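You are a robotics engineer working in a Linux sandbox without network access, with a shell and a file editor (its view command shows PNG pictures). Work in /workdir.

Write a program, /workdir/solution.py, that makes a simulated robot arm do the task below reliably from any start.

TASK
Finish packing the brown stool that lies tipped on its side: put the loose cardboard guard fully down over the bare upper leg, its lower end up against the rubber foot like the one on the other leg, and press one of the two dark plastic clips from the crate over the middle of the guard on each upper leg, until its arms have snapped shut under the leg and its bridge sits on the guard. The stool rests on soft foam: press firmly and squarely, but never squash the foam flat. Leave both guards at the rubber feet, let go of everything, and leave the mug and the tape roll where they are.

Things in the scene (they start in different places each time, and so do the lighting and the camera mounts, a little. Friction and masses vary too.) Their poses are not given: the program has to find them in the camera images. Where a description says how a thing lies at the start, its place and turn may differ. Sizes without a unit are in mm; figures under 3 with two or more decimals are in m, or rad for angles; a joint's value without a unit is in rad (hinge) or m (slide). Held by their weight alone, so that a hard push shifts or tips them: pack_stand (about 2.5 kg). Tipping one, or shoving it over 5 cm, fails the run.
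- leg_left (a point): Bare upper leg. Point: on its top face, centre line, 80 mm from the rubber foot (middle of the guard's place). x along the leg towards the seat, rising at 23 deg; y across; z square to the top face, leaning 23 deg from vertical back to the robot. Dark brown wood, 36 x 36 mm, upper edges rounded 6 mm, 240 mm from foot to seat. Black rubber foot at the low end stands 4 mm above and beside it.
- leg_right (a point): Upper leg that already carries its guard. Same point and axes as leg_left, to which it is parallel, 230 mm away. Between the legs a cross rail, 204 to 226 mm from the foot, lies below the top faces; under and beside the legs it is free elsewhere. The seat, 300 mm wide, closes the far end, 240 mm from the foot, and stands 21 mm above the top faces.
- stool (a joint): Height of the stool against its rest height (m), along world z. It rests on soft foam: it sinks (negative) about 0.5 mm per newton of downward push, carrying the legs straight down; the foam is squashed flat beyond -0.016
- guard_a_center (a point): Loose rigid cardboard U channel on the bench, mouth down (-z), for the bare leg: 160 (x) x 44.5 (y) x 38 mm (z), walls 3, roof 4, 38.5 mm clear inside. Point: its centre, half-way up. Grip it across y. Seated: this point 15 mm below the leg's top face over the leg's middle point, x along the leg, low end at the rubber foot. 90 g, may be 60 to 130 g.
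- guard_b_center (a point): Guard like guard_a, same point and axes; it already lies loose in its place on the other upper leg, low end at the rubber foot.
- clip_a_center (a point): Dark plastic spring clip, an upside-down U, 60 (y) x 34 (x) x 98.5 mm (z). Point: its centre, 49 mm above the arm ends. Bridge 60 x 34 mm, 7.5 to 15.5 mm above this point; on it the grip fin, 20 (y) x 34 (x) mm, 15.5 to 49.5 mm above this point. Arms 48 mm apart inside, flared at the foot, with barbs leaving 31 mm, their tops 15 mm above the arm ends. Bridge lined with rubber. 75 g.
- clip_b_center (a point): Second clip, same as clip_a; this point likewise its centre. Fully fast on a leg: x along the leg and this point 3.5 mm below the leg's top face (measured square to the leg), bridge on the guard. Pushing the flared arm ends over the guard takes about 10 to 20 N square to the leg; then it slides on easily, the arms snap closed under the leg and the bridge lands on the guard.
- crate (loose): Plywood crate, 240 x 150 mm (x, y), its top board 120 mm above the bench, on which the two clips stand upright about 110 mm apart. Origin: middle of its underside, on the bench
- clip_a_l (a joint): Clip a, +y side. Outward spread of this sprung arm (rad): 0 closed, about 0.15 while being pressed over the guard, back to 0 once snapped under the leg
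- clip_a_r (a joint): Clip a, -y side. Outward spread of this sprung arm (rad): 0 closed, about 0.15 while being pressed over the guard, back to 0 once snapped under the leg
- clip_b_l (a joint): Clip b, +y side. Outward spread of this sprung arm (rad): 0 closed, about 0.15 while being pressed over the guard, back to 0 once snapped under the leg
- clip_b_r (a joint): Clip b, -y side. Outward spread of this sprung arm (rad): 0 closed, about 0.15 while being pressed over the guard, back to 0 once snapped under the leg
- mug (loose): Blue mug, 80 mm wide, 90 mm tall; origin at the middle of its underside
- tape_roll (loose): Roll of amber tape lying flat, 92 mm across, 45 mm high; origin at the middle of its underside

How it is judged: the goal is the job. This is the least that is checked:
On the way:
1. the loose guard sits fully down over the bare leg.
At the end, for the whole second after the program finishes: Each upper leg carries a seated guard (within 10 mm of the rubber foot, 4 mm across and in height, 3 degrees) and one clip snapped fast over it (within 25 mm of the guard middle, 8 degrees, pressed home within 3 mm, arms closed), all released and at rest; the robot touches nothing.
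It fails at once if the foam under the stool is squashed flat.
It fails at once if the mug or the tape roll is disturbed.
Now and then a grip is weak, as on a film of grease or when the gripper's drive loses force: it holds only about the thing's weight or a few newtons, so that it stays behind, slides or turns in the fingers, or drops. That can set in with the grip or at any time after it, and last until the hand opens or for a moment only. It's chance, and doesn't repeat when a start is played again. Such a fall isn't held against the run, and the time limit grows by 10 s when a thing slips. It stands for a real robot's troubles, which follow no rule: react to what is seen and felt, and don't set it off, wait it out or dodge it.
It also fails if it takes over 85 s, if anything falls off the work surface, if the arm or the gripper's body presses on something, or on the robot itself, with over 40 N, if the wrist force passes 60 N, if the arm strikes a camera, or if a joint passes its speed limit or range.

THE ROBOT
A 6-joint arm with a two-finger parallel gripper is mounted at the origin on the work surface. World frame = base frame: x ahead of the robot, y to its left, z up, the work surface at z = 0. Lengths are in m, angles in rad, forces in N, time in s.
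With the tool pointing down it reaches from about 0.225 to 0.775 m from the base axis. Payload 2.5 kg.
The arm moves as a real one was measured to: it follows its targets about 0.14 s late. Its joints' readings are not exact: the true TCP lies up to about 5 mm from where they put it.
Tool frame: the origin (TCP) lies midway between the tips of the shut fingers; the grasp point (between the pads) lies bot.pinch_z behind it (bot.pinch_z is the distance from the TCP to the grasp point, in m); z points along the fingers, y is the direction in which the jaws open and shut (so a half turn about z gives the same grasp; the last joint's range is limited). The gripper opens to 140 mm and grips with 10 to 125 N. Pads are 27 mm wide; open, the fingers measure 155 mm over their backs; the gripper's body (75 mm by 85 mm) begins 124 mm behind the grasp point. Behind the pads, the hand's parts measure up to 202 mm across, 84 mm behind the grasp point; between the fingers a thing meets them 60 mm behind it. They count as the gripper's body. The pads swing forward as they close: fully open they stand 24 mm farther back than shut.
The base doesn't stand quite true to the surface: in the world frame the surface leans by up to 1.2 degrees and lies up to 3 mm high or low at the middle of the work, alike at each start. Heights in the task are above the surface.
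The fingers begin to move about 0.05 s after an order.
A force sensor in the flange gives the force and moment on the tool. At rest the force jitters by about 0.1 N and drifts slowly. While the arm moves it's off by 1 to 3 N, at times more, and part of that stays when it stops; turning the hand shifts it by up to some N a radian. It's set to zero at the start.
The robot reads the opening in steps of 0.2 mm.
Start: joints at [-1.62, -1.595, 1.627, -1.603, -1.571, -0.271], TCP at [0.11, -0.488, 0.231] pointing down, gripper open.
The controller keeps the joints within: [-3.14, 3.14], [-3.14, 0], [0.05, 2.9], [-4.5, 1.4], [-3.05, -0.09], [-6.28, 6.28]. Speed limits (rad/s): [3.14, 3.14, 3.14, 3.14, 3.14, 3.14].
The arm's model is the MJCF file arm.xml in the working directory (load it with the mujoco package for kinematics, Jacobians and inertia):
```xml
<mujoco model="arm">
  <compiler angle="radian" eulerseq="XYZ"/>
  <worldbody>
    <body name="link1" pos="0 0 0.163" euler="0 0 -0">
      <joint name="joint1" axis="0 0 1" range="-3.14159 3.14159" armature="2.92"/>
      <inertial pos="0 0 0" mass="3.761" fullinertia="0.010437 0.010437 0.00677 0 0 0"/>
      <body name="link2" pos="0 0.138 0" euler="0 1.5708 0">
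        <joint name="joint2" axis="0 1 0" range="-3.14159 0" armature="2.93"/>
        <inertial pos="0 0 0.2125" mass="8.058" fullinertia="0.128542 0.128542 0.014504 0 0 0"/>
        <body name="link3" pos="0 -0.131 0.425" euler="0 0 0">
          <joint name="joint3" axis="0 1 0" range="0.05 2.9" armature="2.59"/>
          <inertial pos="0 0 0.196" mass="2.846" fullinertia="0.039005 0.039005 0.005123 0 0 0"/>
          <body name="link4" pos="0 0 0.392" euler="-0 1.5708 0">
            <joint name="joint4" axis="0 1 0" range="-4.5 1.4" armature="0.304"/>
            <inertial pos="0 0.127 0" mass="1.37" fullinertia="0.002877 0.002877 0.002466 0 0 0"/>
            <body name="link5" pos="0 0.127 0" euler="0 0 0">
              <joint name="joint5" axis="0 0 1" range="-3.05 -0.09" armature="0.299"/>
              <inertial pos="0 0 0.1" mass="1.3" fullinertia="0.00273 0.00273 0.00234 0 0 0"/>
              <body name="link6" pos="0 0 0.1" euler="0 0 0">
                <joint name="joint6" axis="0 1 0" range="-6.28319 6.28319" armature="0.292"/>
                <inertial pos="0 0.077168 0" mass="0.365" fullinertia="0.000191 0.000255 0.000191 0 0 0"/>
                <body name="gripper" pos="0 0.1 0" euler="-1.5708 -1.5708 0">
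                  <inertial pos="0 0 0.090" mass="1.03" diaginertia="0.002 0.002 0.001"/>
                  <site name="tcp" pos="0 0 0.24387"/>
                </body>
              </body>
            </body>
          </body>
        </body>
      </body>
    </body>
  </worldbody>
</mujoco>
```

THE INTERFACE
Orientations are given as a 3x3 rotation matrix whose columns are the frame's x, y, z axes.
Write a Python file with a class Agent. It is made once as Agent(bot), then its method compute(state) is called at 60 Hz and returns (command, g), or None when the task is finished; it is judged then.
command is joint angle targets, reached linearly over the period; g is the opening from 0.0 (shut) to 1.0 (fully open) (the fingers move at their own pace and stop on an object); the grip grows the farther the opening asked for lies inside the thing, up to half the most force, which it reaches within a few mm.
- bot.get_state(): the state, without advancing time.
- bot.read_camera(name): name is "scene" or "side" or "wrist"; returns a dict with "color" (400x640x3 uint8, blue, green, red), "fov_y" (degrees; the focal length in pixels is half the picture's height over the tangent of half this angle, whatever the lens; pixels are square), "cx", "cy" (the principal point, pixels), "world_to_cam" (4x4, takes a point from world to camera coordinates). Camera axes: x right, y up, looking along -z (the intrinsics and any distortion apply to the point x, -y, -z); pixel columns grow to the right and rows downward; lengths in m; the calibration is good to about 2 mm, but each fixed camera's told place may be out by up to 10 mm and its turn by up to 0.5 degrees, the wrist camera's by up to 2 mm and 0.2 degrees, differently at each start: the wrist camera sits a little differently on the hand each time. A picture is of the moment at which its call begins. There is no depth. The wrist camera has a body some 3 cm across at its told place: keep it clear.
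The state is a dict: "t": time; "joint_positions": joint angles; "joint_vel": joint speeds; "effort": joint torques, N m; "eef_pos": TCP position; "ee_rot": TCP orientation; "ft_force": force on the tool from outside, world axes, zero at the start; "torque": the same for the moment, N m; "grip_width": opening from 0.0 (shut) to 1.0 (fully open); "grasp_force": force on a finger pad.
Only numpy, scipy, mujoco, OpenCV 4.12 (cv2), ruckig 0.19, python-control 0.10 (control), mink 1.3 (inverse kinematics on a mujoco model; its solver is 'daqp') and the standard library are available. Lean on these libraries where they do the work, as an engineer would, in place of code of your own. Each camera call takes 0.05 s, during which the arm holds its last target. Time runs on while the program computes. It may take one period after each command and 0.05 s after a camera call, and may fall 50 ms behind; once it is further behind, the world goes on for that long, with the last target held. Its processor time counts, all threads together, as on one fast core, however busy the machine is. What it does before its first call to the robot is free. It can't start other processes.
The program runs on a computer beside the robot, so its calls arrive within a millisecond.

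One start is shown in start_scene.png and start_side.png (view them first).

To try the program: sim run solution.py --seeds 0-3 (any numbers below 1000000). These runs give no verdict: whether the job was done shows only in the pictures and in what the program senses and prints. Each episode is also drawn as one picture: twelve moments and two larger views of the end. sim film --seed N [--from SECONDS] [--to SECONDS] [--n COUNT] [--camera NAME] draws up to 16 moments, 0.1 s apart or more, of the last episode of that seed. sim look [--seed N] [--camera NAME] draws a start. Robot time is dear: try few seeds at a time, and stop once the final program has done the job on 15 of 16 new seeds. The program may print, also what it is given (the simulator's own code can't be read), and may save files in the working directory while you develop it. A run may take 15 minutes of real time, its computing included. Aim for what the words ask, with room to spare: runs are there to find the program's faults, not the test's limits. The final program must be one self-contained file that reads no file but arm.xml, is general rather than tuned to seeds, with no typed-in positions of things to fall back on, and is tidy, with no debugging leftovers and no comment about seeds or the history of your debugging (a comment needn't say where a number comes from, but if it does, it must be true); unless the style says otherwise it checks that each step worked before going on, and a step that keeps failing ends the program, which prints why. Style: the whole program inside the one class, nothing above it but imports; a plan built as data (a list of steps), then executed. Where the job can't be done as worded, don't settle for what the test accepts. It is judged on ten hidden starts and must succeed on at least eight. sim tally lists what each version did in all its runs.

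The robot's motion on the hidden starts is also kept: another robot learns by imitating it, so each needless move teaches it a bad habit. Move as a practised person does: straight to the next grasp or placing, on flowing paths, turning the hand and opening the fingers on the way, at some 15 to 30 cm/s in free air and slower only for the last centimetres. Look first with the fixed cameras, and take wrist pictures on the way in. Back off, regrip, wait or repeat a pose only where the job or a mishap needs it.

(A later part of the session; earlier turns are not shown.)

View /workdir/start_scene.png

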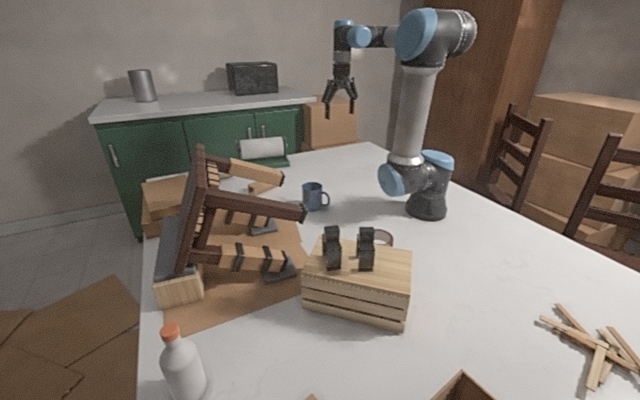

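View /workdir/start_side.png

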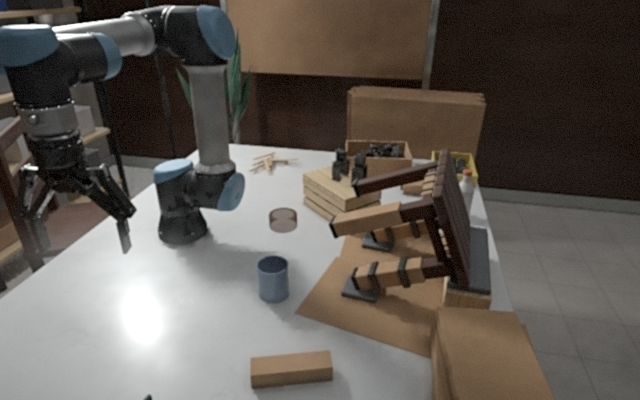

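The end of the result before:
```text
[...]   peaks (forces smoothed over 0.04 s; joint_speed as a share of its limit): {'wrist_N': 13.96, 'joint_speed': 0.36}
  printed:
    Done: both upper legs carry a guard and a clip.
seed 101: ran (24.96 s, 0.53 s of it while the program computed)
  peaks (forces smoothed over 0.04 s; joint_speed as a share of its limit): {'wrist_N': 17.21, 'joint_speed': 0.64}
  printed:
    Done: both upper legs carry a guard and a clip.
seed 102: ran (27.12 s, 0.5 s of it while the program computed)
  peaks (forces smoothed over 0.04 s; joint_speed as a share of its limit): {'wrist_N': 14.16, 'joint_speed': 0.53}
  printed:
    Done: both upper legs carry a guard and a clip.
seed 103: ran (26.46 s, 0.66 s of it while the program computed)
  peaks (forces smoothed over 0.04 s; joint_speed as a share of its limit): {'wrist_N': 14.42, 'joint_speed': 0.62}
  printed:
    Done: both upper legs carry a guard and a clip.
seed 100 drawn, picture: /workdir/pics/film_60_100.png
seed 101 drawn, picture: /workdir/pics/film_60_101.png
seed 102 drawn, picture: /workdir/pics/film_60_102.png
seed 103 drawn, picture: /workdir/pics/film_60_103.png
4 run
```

```bash
cd /workdir && cat > dev/ends.py <<'P'
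import cv2,sys,glob,os,numpy as np
I=[]
for s in sys.argv[1:]:
    f=max(glob.glob(f'pics/film_*_{s}.png'),key=os.path.getmtime);im=cv2.imread(f)[675:].copy()
    cv2.putText(im,s,(480,30),0,1,(0,255,255),2);I.append(im)
cv2.imwrite('pics/ends.png',np.vstack(I))
P
python dev/ends.py 100 101 102 103
```

View /workdir/pics/ends.png

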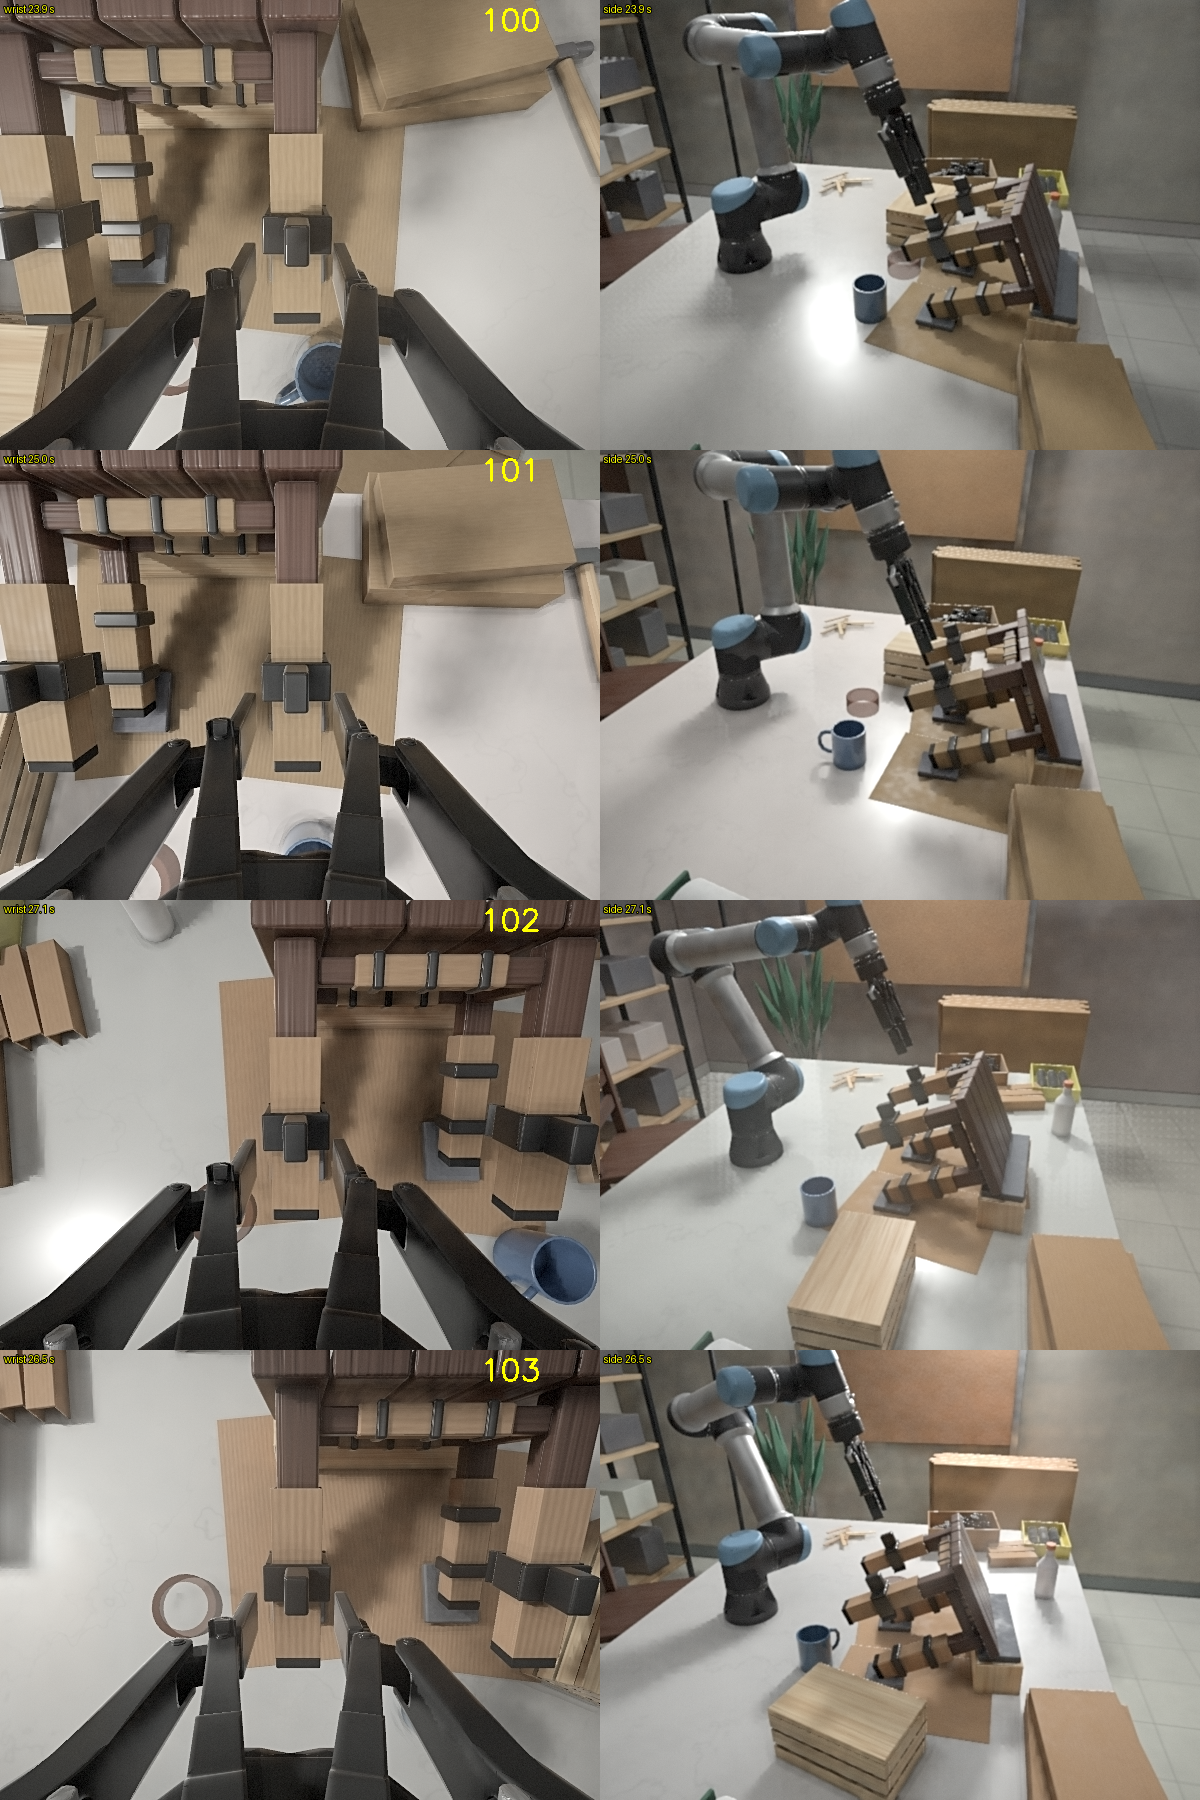

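```bash
cd /workdir && sim run solution.py --seeds 104-107 && python dev/ends.py 104 105 106 107
```

View /workdir/pics/ends.png

```text
seed 104: ran (24.88 s, 0.65 s of it while the program computed)
  peaks (forces smoothed over 0.04 s; joint_speed as a share of its limit): {'wrist_N': 22.47, 'joint_speed': 0.38}
  printed:
    Done: both upper legs carry a guard and a clip.
seed 105: ran (27.64 s, 1.38 s of it while the program computed)
  peaks (forces smoothed over 0.04 s; joint_speed as a share of its limit): {'wrist_N': 21.12, 'joint_speed': 0.58}
  printed:
    17.9 s: fetch failed: cannot make out the second clip.
    Done: both upper legs carry a guard and a clip.
seed 106: ran (24.44 s, 0.79 s of it while the program computed)
  peaks (forces smoothed over 0.04 s; joint_speed as a share of its limit): {'wrist_N': 23.55, 'joint_speed': 0.56}
  printed:
    Done: both upper legs carry a guard and a clip.
seed 107: ran (25.37 s, 0.66 s of it while the program computed)
  peaks (forces smoothed over 0.04 s; joint_speed as a share of its limit): {'wrist_N': 15.31, 'joint_speed': 0.57}
  printed:
    Done: both upper legs carry a guard and a clip.
seed 104 drawn, picture: /workdir/pics/film_64_104.png
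seed 105 drawn, picture: /workdir/pics/film_64_105.png
seed 106 drawn, picture: /workdir/pics/film_64_106.png
seed 107 drawn, picture: /workdir/pics/film_64_107.png
4 run
```

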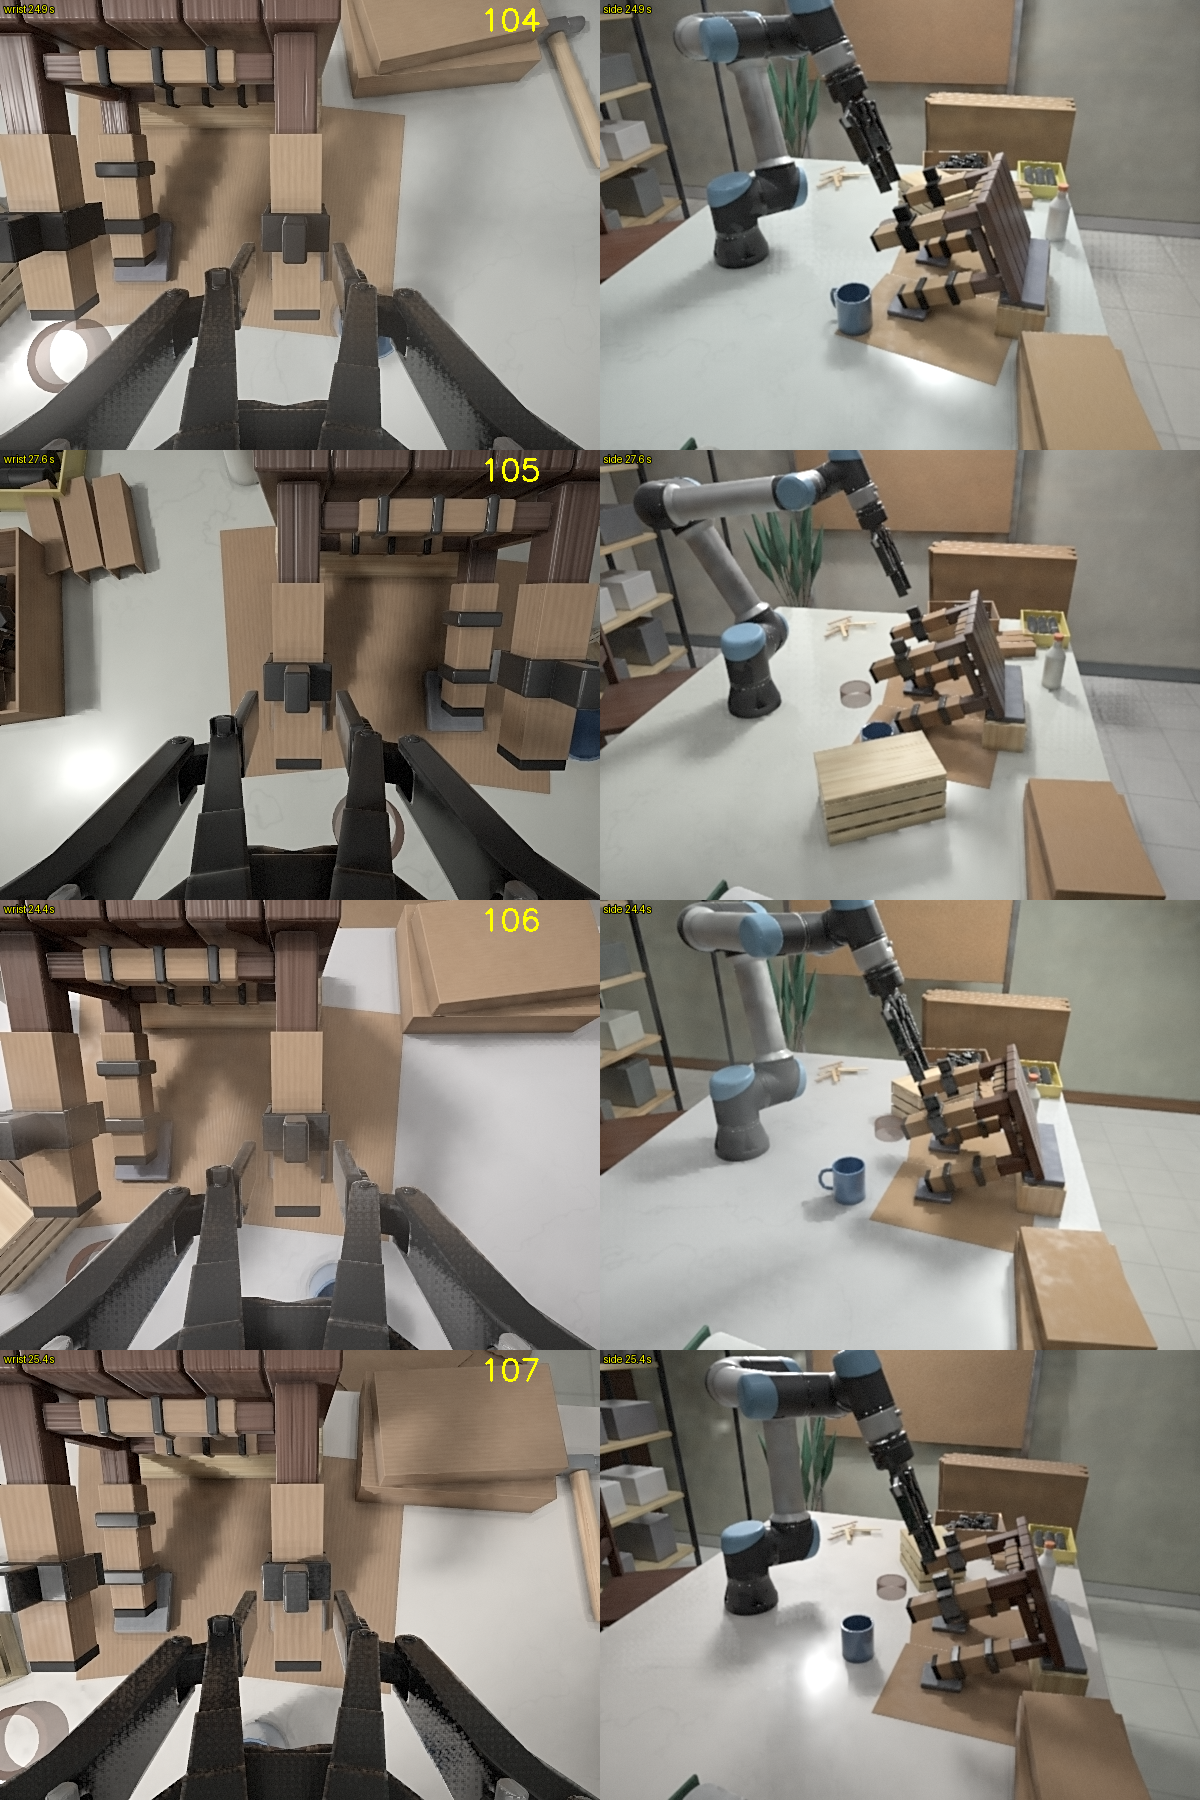

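```bash
cd /workdir && sim film --seed 105 --from 17.3 --to 20.6 --n 12 --camera wrist; sim look --seed 105 --camera side
```

```text
picture: /workdir/pics/part_2_105.png
picture: /workdir/pics/look_4.png
```

View /workdir/pics/part_2_105.png

View /workdir/pics/look_4.png

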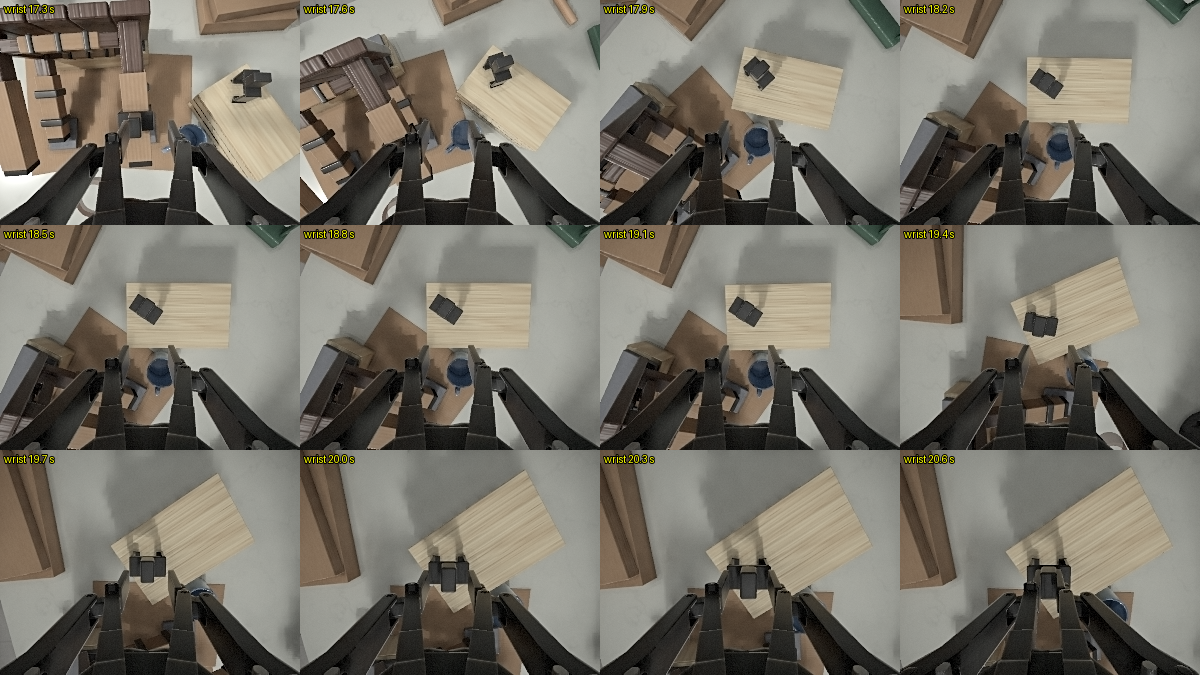

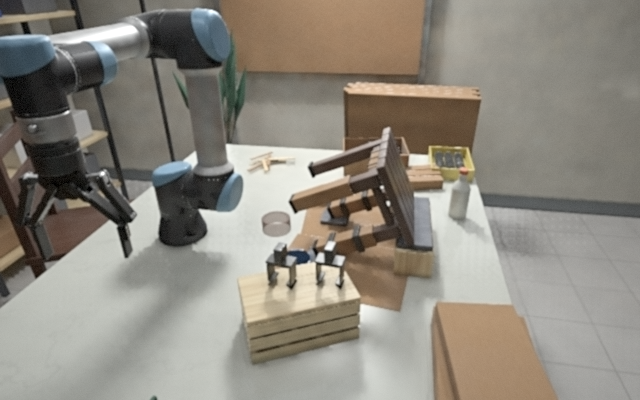

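```bash
cd /workdir && sim run solution.py --seeds 108-111 && python dev/ends.py 108 109 110 111
```

View /workdir/pics/ends.png

```text
seed 108: ran (27.87 s, 0.64 s of it while the program computed)
  peaks (forces smoothed over 0.04 s; joint_speed as a share of its limit): {'wrist_N': 14.03, 'joint_speed': 0.45}
  printed:
    Done: both upper legs carry a guard and a clip.
seed 109: ran (24.95 s, 0.6 s of it while the program computed)
  peaks (forces smoothed over 0.04 s; joint_speed as a share of its limit): {'wrist_N': 15.46, 'joint_speed': 0.32}
  printed:
    Done: both upper legs carry a guard and a clip.
seed 110: ran (24.88 s, 0.57 s of it while the program computed)
  peaks (forces smoothed over 0.04 s; joint_speed as a share of its limit): {'wrist_N': 17.21, 'joint_speed': 0.37}
  printed:
    Done: both upper legs carry a guard and a clip.
seed 111: ran (23.89 s, 0.57 s of it while the program computed)
  peaks (forces smoothed over 0.04 s; joint_speed as a share of its limit): {'wrist_N': 14.02, 'joint_speed': 0.52}
  printed:
    Done: both upper legs carry a guard and a clip.
seed 108 drawn, picture: /workdir/pics/film_68_108.png
seed 109 drawn, picture: /workdir/pics/film_68_109.png
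seed 110 drawn, picture: /workdir/pics/film_68_110.png
seed 111 drawn, picture: /workdir/pics/film_68_111.png
4 run
```

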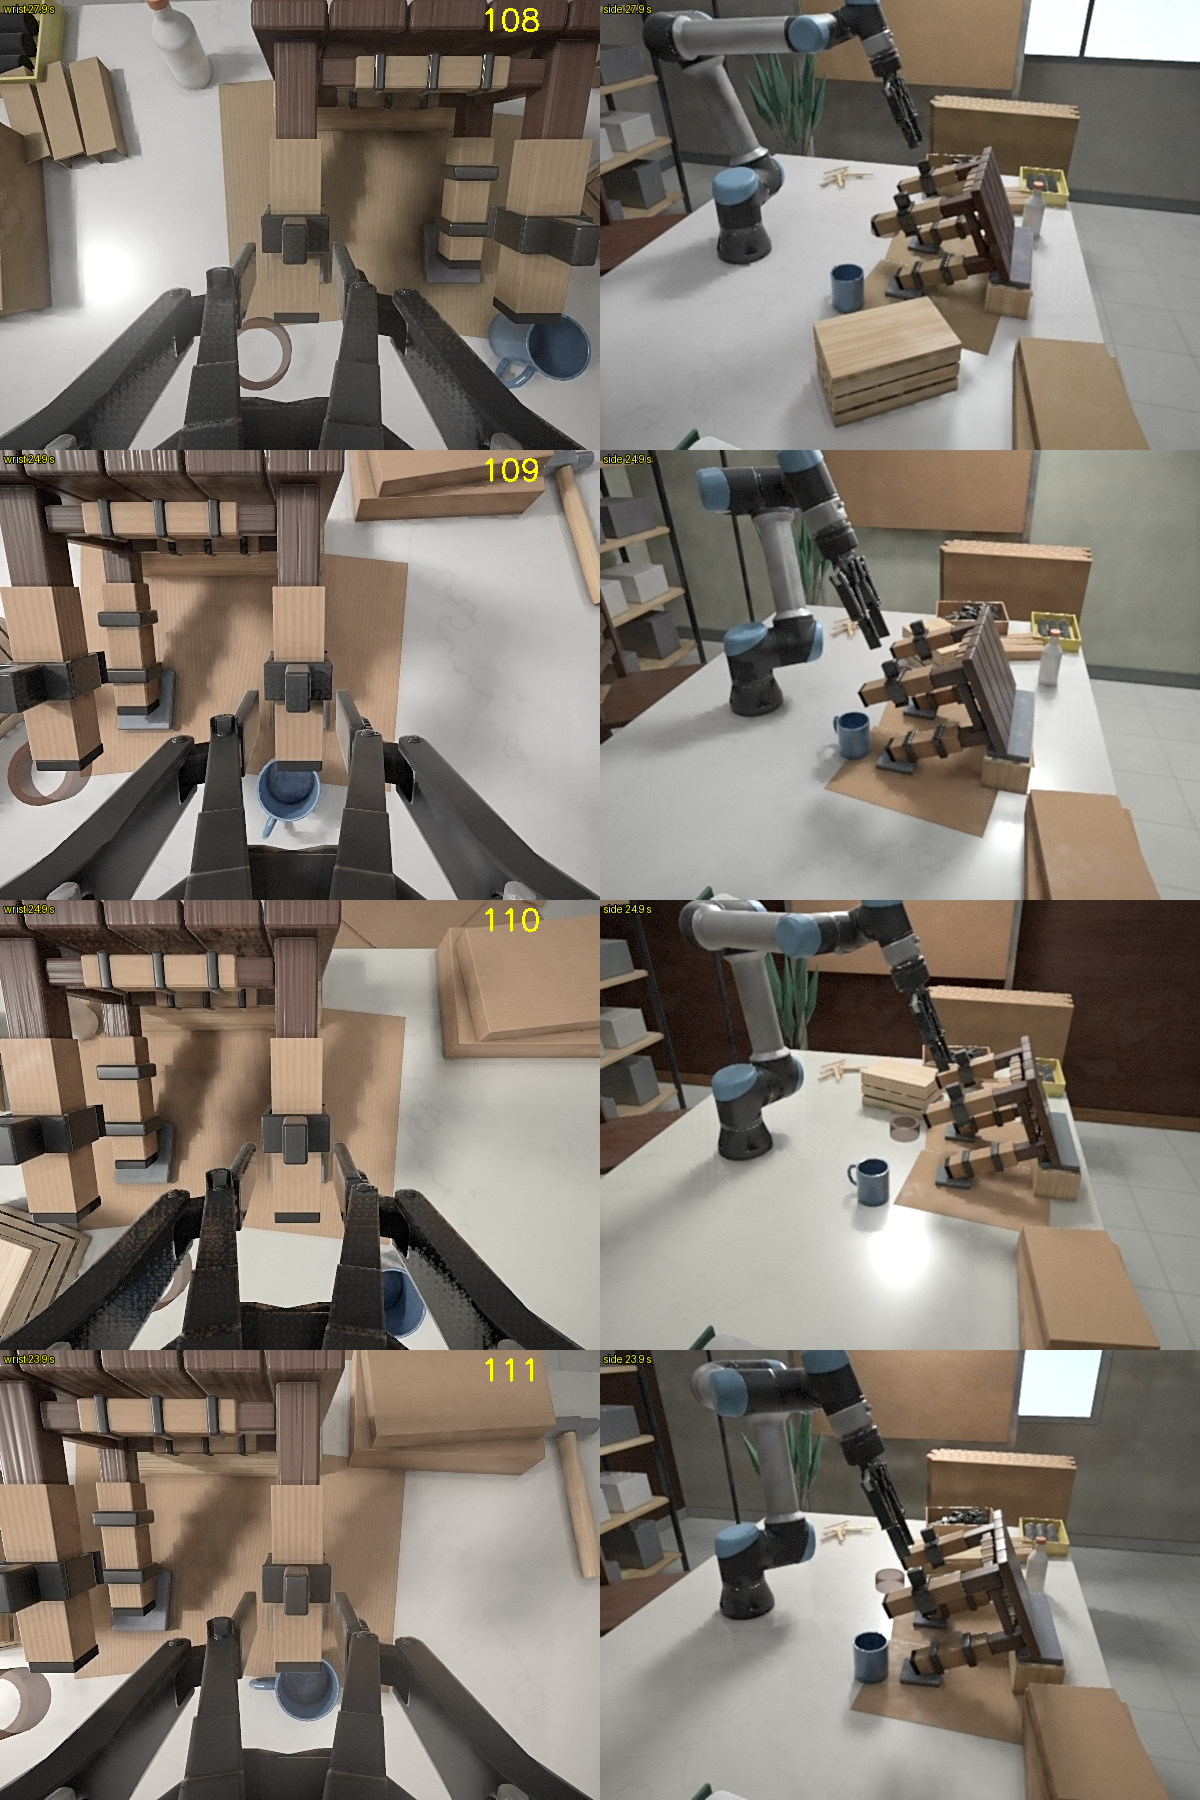

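```bash
cd /workdir && sim run solution.py --seeds 112-115 && python dev/ends.py 112 113 114 115; sim tally
```

View /workdir/pics/ends.png

```text
seed 112: ran (26.57 s, 0.61 s of it while the program computed)
  peaks (forces smoothed over 0.04 s; joint_speed as a share of its limit): {'wrist_N': 16.94, 'joint_speed': 0.4}
  printed:
    Done: both upper legs carry a guard and a clip.
seed 113: ran (29.59 s, 0.88 s of it while the program computed)
  peaks (forces smoothed over 0.04 s; joint_speed as a share of its limit): {'wrist_N': 14.18, 'joint_speed': 0.35}
  printed:
    Done: both upper legs carry a guard and a clip.
seed 114: ran (25.4 s, 0.75 s of it while the program computed)
  peaks (forces smoothed over 0.04 s; joint_speed as a share of its limit): {'wrist_N': 14.64, 'joint_speed': 0.47}
  printed:
    Done: both upper legs carry a guard and a clip.
seed 115: ran (24.86 s, 0.72 s of it while the program computed)
  peaks (forces smoothed over 0.04 s; joint_speed as a share of its limit): {'wrist_N': 16.28, 'joint_speed': 0.39}
  printed:
    Done: both upper legs carry a guard and a clip.
seed 112 drawn, picture: /workdir/pics/film_72_112.png
seed 113 drawn, picture: /workdir/pics/film_72_113.png
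seed 114 drawn, picture: /workdir/pics/film_72_114.png
seed 115 drawn, picture: /workdir/pics/film_72_115.png
4 run
versions 1-1: 2 runs
version 2, dev/cap0.py: 16 runs, on seeds 0-15; peak wrist force 0 N, highest fall 0 mm
version 3, dev/survey.py: 1 runs, on seeds 2; peak wrist force 1 N, highest fall 0 mm
version 4, dev/traced.py: 1 runs, on seeds 2; peak wrist force 23 N, highest fall 0 mm
version 5, dev/traced.py: 4 runs, on seeds 0-1,3-4; peak wrist force 60 N, highest fall 0 mm
version 6, dev/traced.py: 4 runs, on seeds 0,5-7; peak wrist force 16 N, highest fall 0 mm
version 7, dev/traced.py: 7 runs, on seeds 0,5-10; peak wrist force 27 N, highest fall 0 mm
version 8, dev/traced.py: 2 runs, on seeds 7-8; peak wrist force 21 N, highest fall 0 mm
version 9, dev/traced.py: 4 runs, on seeds 11-14; peak wrist force 59 N, highest fall 272 mm
version 10, dev/traced.py: 6 runs, on seeds 15-20; peak wrist force 37 N, highest fall 218 mm
version 11, dev/traced.py: 6 runs, on seeds 5-10; peak wrist force 47 N, highest fall 158 mm
version 12, dev/traced.py: 3 runs, on seeds 8,17-18; peak wrist force 22 N, highest fall 211 mm
version 13, solution.py as it stands: 16 runs, on seeds 100-115; peak wrist force 24 N, highest fall 0 mm
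```

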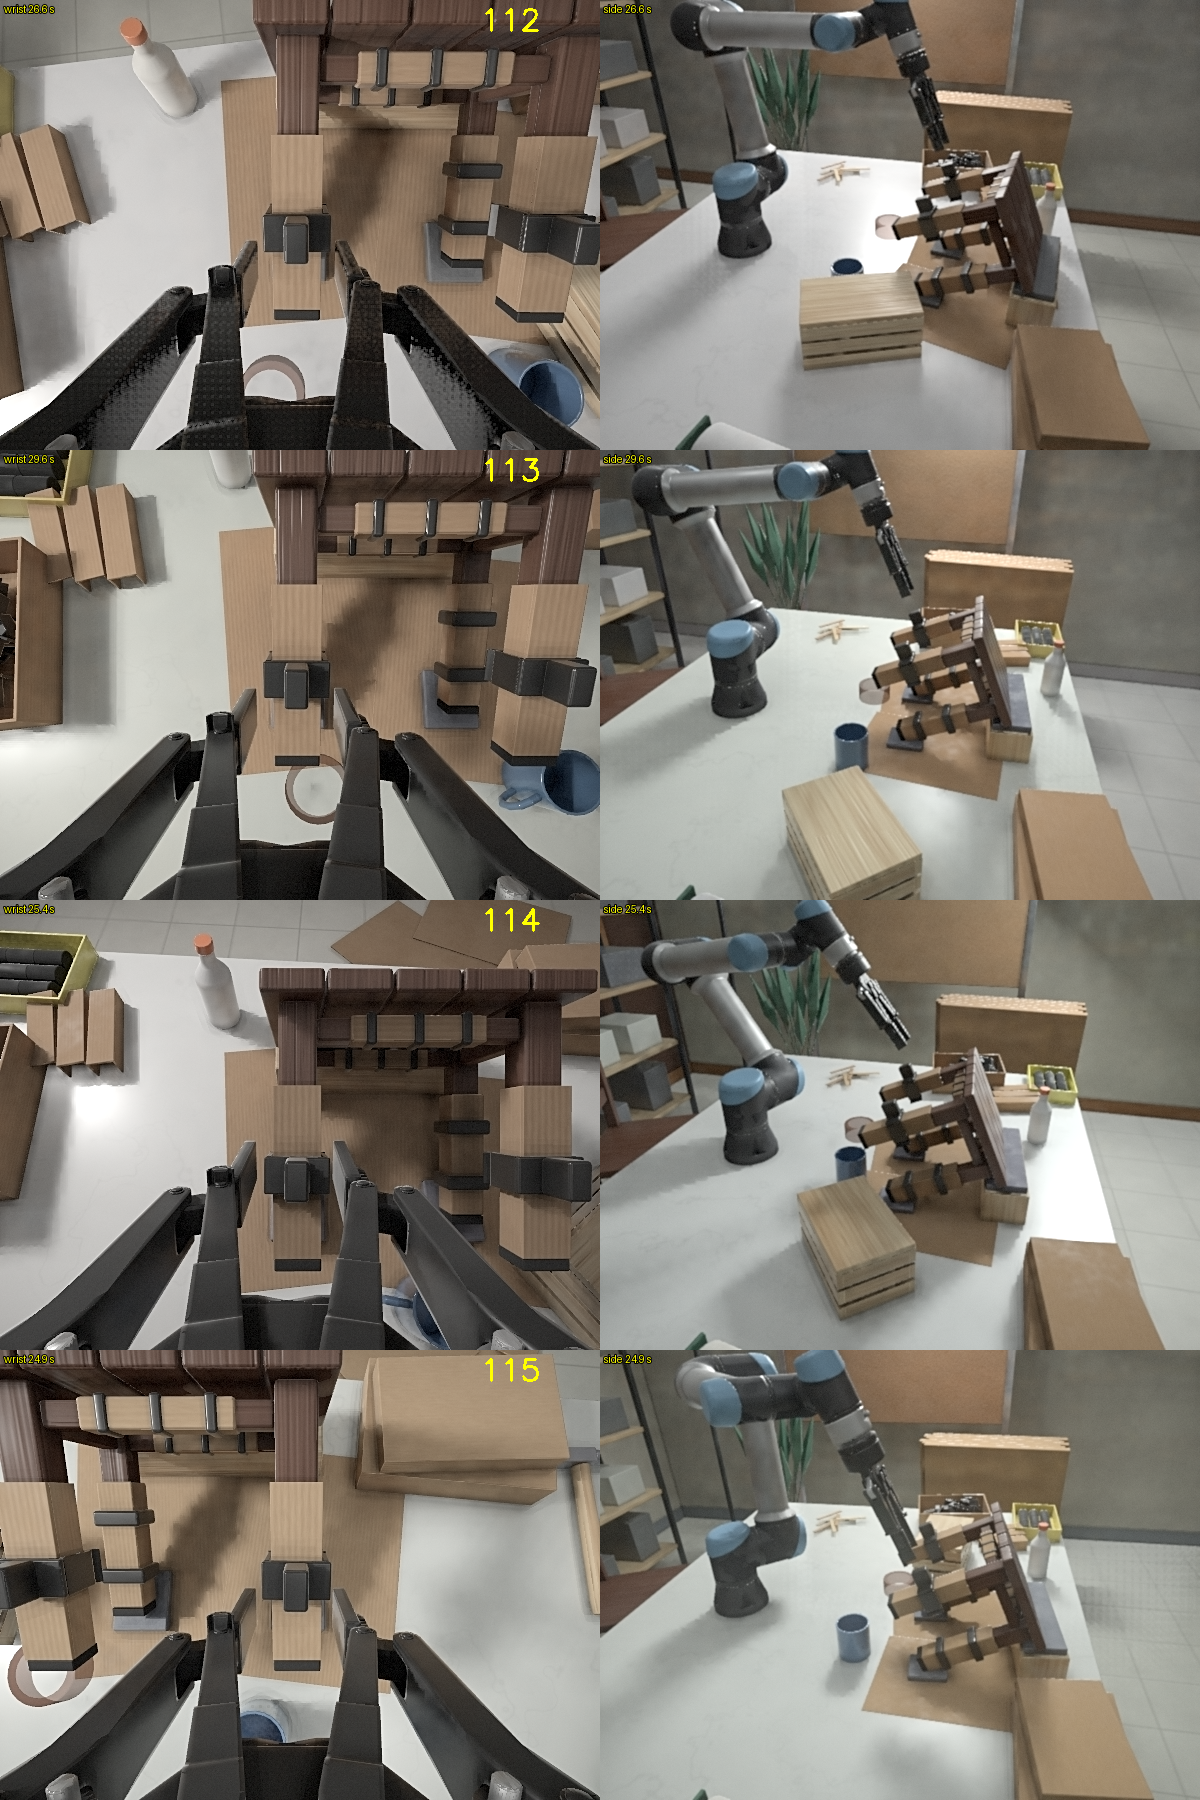

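```bash
cd /workdir && p=$(sim film --seed 114 --from 18.5 --to 24.5 --n 12 --camera wrist | awk '/picture/{print $2}'); cp $p pics/z.png; grep -n -i -e seed -e debug -e "open(" -e pickle solution.py; grep -n "print(" solution.py
```

View /workdir/pics/z.png

```text
104:                print(f"{self.state['t']:.1f} s: {step.__name__} failed: {why}.")
107:                    print("Giving up: the stool is not fully packed.")
111:        print("Done: both upper legs carry a guard and a clip.")
129:            print("Giving up: the arm cannot reach where it has to go.")
```

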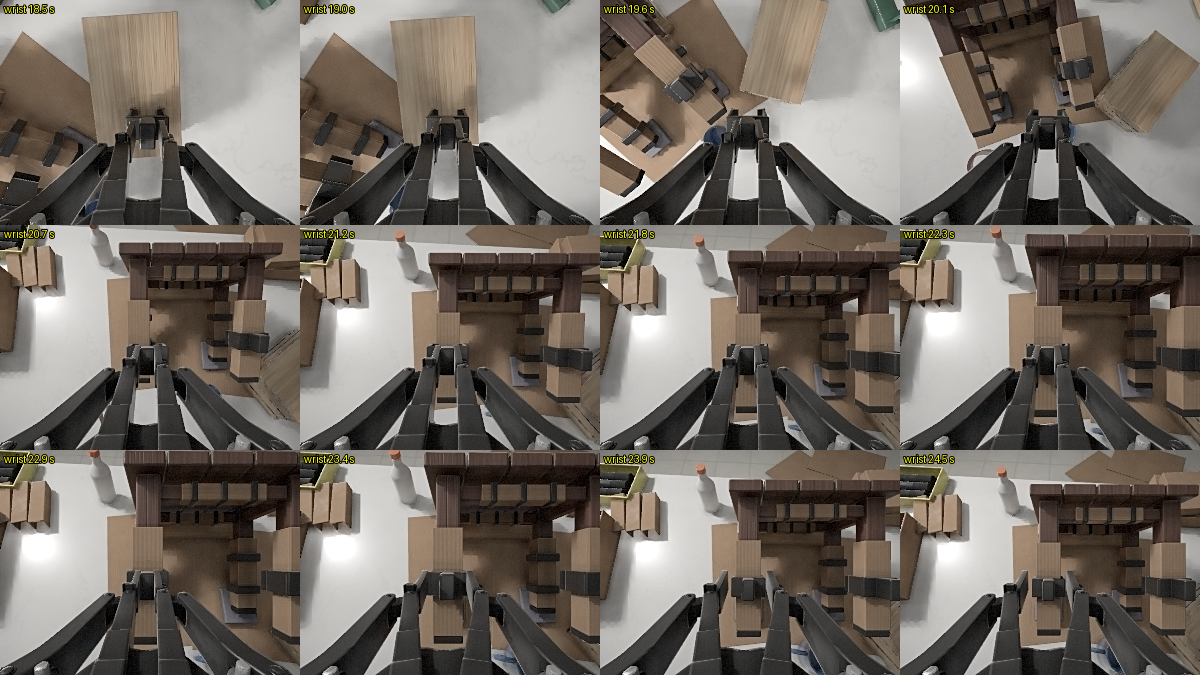

